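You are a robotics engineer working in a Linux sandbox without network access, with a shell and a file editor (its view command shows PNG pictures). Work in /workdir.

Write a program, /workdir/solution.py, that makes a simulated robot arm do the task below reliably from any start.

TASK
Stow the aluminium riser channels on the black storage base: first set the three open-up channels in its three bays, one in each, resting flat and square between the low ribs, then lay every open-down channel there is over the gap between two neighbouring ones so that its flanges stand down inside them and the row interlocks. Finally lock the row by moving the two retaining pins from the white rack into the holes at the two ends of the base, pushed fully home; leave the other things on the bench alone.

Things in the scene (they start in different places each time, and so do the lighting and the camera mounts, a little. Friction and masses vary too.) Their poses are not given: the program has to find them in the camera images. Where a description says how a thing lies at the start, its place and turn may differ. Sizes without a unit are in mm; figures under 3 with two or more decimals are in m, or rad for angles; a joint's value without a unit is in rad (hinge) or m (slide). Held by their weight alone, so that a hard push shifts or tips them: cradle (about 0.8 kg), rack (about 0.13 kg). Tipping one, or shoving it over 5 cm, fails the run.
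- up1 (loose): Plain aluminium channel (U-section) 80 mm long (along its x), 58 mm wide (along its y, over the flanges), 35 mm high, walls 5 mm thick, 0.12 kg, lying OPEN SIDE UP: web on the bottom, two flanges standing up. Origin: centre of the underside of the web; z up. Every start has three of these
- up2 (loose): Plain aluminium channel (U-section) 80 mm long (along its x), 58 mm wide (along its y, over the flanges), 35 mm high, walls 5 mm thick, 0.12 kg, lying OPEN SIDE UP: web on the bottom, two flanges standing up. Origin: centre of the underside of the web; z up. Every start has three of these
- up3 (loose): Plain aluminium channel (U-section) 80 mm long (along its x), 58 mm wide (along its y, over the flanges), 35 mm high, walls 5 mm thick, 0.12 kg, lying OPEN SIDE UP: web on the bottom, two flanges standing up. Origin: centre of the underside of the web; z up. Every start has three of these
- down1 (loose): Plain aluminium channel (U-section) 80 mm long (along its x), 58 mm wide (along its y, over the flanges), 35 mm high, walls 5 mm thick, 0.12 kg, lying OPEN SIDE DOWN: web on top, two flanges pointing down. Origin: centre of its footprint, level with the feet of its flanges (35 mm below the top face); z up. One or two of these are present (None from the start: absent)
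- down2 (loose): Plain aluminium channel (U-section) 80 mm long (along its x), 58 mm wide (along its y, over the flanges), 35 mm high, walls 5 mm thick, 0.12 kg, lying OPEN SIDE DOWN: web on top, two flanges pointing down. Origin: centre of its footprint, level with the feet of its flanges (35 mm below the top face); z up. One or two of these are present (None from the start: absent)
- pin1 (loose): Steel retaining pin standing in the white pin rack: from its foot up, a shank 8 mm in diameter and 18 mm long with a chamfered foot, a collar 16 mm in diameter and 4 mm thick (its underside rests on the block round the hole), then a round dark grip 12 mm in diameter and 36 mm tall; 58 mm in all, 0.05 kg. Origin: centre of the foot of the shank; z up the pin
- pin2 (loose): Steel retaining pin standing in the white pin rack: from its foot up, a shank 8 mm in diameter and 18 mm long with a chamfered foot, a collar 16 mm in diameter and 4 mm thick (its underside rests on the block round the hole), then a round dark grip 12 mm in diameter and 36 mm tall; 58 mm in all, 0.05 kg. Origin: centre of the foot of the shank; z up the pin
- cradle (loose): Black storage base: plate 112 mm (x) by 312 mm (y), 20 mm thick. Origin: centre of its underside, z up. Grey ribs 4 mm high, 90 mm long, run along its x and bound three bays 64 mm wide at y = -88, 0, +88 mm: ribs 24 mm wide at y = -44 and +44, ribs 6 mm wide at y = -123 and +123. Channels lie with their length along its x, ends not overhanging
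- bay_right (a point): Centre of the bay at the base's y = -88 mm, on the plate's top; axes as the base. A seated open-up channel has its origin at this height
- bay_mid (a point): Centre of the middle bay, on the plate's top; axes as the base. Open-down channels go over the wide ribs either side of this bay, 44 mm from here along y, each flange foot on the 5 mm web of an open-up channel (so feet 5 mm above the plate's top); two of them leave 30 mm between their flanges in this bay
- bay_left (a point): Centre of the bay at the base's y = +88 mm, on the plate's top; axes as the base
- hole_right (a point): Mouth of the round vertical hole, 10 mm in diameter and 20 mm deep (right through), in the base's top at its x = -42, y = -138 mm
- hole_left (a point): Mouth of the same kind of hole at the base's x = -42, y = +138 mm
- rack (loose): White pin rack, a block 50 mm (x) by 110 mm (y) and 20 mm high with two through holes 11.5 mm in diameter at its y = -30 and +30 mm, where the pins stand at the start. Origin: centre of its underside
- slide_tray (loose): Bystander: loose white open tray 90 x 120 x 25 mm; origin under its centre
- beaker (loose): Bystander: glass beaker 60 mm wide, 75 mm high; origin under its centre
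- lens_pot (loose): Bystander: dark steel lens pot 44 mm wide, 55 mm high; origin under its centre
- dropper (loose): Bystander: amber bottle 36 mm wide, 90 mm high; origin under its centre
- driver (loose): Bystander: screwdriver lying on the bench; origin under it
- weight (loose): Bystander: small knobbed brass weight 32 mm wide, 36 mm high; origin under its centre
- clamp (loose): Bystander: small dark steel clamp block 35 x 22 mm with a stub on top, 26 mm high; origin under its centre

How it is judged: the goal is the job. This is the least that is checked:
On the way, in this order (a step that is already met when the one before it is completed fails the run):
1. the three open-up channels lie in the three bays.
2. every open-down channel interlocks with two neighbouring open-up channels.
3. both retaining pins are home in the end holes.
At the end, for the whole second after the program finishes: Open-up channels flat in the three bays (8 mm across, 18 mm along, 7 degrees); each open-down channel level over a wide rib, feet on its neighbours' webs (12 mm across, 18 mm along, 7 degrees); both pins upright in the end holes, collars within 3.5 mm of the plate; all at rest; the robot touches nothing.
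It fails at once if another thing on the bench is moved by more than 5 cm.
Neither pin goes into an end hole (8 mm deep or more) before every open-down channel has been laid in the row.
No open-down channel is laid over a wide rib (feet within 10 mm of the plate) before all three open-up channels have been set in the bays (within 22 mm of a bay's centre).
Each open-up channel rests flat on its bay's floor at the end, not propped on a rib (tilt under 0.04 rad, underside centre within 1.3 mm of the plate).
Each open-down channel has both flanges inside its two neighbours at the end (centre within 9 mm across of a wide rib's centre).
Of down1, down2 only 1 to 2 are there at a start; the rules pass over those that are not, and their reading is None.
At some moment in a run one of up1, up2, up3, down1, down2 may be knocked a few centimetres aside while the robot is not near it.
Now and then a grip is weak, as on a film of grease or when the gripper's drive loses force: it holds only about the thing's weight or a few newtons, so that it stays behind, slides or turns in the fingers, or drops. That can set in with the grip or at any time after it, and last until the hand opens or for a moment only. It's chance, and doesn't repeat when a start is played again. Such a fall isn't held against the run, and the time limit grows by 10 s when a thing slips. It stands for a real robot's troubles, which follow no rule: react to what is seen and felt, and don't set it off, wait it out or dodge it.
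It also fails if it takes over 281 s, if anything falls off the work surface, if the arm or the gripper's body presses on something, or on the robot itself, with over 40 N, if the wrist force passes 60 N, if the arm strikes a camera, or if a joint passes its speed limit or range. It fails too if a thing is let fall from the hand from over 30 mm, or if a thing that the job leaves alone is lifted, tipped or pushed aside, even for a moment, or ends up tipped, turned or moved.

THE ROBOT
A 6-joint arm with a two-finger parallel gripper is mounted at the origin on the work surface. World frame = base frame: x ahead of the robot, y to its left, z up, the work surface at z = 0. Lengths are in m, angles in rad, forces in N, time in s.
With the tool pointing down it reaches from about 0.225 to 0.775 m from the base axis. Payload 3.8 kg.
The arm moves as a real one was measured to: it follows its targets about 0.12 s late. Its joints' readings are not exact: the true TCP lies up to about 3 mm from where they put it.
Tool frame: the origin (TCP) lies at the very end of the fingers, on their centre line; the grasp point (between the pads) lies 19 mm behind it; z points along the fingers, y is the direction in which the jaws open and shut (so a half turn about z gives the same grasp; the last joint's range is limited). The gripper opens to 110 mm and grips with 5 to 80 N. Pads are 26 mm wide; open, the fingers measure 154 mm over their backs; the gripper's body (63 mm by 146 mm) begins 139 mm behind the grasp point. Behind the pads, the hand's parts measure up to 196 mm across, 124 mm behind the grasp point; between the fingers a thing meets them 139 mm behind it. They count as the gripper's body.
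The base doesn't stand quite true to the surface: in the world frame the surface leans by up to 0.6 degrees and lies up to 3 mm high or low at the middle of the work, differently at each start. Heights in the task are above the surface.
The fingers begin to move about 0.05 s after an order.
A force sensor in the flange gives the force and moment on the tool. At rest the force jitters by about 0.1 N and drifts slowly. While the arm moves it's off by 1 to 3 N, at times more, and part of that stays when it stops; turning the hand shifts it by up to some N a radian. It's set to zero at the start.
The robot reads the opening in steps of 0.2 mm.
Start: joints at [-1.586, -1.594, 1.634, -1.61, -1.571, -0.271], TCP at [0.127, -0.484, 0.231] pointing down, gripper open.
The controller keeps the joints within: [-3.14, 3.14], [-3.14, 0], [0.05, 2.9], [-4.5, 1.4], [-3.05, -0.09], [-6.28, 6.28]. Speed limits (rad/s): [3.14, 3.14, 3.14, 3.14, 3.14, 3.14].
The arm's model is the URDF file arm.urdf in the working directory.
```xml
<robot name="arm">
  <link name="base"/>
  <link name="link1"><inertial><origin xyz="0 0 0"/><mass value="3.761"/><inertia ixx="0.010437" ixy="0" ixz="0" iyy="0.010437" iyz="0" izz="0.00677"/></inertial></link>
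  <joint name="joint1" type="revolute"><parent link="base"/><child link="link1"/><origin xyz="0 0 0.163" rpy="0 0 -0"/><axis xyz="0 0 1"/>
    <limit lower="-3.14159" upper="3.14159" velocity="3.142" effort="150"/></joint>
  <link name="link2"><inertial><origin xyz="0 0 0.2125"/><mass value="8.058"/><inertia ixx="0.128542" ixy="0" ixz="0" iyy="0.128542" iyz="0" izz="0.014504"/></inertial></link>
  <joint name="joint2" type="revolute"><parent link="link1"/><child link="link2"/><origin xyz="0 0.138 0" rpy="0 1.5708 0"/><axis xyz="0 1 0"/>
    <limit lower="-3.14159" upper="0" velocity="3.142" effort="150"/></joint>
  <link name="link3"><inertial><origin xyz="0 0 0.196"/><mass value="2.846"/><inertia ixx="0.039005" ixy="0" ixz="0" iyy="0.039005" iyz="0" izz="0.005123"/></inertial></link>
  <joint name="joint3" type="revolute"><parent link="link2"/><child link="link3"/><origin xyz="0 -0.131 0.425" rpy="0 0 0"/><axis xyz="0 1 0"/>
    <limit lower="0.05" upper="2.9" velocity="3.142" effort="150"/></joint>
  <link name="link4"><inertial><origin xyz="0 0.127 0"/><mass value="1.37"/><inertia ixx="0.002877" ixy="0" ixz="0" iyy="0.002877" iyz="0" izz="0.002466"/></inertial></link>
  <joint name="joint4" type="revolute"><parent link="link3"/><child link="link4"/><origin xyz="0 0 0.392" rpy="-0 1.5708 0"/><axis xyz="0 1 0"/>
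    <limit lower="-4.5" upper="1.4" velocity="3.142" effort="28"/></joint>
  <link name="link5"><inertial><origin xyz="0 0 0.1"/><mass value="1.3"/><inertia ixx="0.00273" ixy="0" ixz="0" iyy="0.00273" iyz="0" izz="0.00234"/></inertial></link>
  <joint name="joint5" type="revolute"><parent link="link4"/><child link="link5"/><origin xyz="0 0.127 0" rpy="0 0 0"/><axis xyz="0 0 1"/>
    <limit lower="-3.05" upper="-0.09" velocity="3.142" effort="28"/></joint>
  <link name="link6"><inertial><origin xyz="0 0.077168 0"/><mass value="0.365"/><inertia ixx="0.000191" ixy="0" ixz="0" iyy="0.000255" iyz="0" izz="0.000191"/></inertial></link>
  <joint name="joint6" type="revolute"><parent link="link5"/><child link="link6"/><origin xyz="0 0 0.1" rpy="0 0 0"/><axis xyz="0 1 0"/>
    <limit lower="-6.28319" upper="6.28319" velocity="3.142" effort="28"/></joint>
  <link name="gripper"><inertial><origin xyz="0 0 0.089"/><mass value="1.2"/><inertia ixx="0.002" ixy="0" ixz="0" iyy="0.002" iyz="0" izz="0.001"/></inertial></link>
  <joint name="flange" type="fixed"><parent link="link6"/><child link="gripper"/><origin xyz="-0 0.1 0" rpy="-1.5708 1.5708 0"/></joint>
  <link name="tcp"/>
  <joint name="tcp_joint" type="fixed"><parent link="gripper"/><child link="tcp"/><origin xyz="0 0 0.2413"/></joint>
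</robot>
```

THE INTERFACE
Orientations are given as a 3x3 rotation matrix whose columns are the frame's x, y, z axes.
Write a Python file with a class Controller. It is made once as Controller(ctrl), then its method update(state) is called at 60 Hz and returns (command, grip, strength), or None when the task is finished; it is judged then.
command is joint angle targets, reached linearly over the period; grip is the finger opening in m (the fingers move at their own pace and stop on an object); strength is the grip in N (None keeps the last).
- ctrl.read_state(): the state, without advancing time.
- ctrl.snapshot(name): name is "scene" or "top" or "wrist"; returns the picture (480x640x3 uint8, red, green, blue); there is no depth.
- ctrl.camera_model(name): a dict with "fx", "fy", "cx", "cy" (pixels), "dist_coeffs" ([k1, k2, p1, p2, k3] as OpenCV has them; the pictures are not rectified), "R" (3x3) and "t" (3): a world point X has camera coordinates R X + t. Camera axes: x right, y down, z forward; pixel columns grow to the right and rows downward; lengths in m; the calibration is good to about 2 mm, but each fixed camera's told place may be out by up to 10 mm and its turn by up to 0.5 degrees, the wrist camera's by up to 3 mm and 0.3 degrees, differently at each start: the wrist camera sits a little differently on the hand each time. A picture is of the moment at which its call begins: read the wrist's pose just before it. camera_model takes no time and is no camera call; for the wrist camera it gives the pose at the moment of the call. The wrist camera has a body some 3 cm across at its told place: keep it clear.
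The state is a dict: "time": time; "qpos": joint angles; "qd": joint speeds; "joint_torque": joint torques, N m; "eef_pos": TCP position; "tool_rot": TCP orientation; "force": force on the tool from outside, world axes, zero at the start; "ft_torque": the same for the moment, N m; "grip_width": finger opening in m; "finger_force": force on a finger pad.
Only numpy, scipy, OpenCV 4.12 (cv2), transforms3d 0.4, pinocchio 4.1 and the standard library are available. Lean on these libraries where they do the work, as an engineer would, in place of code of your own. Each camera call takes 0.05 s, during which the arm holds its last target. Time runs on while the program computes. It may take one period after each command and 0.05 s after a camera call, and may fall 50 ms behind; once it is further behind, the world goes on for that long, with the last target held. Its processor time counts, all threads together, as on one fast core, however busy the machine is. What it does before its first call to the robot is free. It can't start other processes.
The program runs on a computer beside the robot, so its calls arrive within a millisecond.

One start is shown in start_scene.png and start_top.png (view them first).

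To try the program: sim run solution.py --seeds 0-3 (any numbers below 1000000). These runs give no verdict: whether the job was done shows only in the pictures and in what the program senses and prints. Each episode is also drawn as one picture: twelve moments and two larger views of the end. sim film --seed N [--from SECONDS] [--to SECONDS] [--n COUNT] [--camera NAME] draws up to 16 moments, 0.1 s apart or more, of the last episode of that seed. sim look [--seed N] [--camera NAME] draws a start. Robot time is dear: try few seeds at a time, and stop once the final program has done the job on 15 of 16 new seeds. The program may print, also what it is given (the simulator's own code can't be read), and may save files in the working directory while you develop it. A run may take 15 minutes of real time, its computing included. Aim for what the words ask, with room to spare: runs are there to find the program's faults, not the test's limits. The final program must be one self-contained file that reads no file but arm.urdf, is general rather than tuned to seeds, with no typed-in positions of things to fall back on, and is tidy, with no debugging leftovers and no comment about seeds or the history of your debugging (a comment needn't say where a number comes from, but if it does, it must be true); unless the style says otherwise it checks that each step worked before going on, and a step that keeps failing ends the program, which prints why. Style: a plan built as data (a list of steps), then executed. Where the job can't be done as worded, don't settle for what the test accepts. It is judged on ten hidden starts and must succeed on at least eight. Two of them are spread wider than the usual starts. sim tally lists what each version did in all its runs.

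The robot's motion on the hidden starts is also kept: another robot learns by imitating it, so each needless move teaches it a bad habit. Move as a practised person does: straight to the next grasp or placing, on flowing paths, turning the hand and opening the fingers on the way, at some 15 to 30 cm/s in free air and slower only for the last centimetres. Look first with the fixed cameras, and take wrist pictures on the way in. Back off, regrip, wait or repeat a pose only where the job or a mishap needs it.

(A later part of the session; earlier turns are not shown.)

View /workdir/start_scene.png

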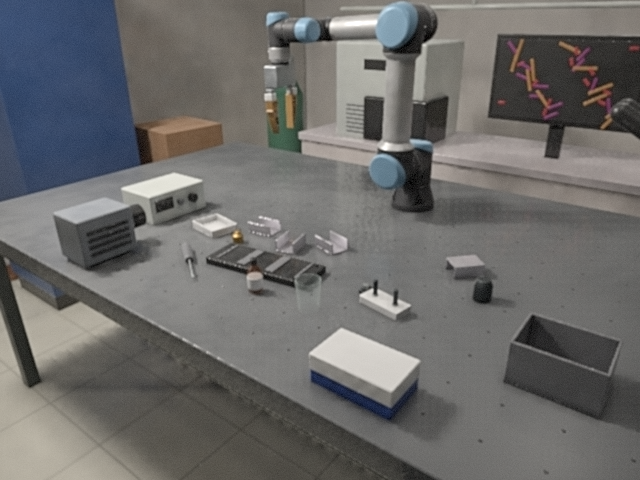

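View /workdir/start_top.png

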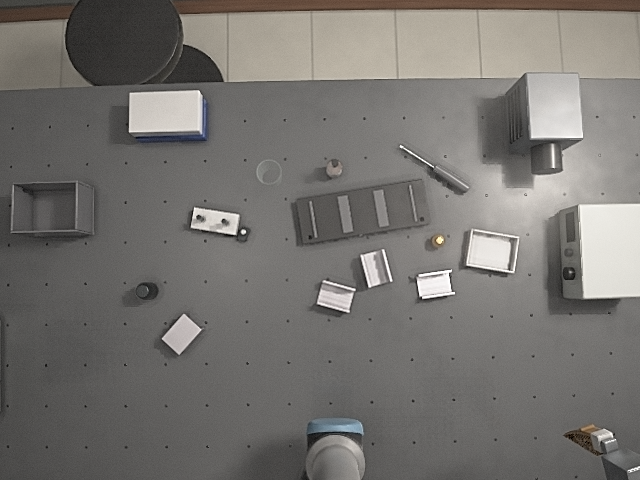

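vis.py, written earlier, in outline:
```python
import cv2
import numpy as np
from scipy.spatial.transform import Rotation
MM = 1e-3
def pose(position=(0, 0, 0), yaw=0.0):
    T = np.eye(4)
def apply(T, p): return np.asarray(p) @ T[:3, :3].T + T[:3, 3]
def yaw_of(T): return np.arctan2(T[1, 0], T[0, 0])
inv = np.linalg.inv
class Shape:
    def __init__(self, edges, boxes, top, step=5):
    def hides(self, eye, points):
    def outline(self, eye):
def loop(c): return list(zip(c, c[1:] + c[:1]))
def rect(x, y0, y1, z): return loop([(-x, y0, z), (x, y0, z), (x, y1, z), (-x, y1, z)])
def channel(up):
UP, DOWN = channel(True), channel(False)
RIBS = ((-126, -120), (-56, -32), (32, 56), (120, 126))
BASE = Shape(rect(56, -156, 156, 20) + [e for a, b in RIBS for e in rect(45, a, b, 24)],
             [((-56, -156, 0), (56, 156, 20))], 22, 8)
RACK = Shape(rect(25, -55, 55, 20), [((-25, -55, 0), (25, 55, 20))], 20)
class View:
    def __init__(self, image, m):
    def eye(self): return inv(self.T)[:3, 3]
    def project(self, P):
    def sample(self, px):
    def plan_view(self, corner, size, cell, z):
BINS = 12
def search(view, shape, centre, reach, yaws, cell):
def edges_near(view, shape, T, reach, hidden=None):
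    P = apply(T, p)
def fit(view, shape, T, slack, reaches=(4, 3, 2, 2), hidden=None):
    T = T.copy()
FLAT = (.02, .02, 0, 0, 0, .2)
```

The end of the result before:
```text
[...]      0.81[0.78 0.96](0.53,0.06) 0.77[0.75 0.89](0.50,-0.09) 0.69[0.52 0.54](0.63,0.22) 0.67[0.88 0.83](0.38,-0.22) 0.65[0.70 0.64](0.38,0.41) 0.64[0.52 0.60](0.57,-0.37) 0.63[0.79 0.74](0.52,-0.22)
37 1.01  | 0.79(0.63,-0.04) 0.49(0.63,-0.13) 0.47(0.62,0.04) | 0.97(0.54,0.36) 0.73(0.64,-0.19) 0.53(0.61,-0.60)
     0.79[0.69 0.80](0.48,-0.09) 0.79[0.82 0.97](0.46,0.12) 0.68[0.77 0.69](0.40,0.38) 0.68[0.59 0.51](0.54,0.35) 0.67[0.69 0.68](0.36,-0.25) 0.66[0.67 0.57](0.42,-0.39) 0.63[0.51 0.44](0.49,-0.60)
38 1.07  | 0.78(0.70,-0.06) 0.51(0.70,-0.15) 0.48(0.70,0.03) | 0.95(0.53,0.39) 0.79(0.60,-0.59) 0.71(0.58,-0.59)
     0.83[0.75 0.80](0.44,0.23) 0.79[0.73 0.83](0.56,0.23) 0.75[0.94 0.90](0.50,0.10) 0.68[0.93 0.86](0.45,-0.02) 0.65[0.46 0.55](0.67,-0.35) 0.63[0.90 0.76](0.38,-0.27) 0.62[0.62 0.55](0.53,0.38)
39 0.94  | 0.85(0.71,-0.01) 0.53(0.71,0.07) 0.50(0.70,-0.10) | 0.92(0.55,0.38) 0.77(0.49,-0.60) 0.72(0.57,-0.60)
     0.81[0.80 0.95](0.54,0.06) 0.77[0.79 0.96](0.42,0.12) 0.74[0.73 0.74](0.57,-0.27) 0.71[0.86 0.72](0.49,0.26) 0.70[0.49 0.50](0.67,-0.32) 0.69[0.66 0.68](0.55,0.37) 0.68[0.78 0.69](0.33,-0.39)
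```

```bash
cd /workdir; cat > t2.py <<'E'
from vis import *
import pickle,glob,time
D=[pickle.load(open(f,'rb')) for f in sorted(glob.glob('data/s*.pkl'))]
L=[(0,.37,.42),(0,.43,-.25),(14,.34,.42),(14,.46,-.17),(14,.39,.29),(17,.40,.36),(27,.53,-.42),(8,.38,-.39),(39,.57,-.27),(26,.38,.39),(11,.53,.26),(18,.46,.08),(3,.54,.39),(19,.5,-.38),(12,.5,-.27),(21,.53,.42)]
ims=[]
for k,x,y in L:
    r=[]
    for n in('top','scene'):
        v=View(D[k][n],D[k][n+'_m']);u=v.project(np.array([x,y,.02]))
        r.append(cv2.resize(cv2.getRectSubPix(v.rgb,(64,64),tuple(map(float,u))),None,fx=3.5,fy=3.5,interpolation=cv2.INTER_CUBIC))
    ims.append(np.hstack(r))
cv2.imwrite('m0.png',np.vstack([np.hstack(ims[i:i+4]) for i in range(0,16,4)])[:,:,::-1])
cv2.imwrite('m1.png',np.vstack([np.hstack([D[k]['wrist'][230:] for k in range(i,i+3)]) for i in range(0,12,3)])[:,:,::-1])
E
python3 t2.py
```

View /workdir/m0.png

View /workdir/m1.png

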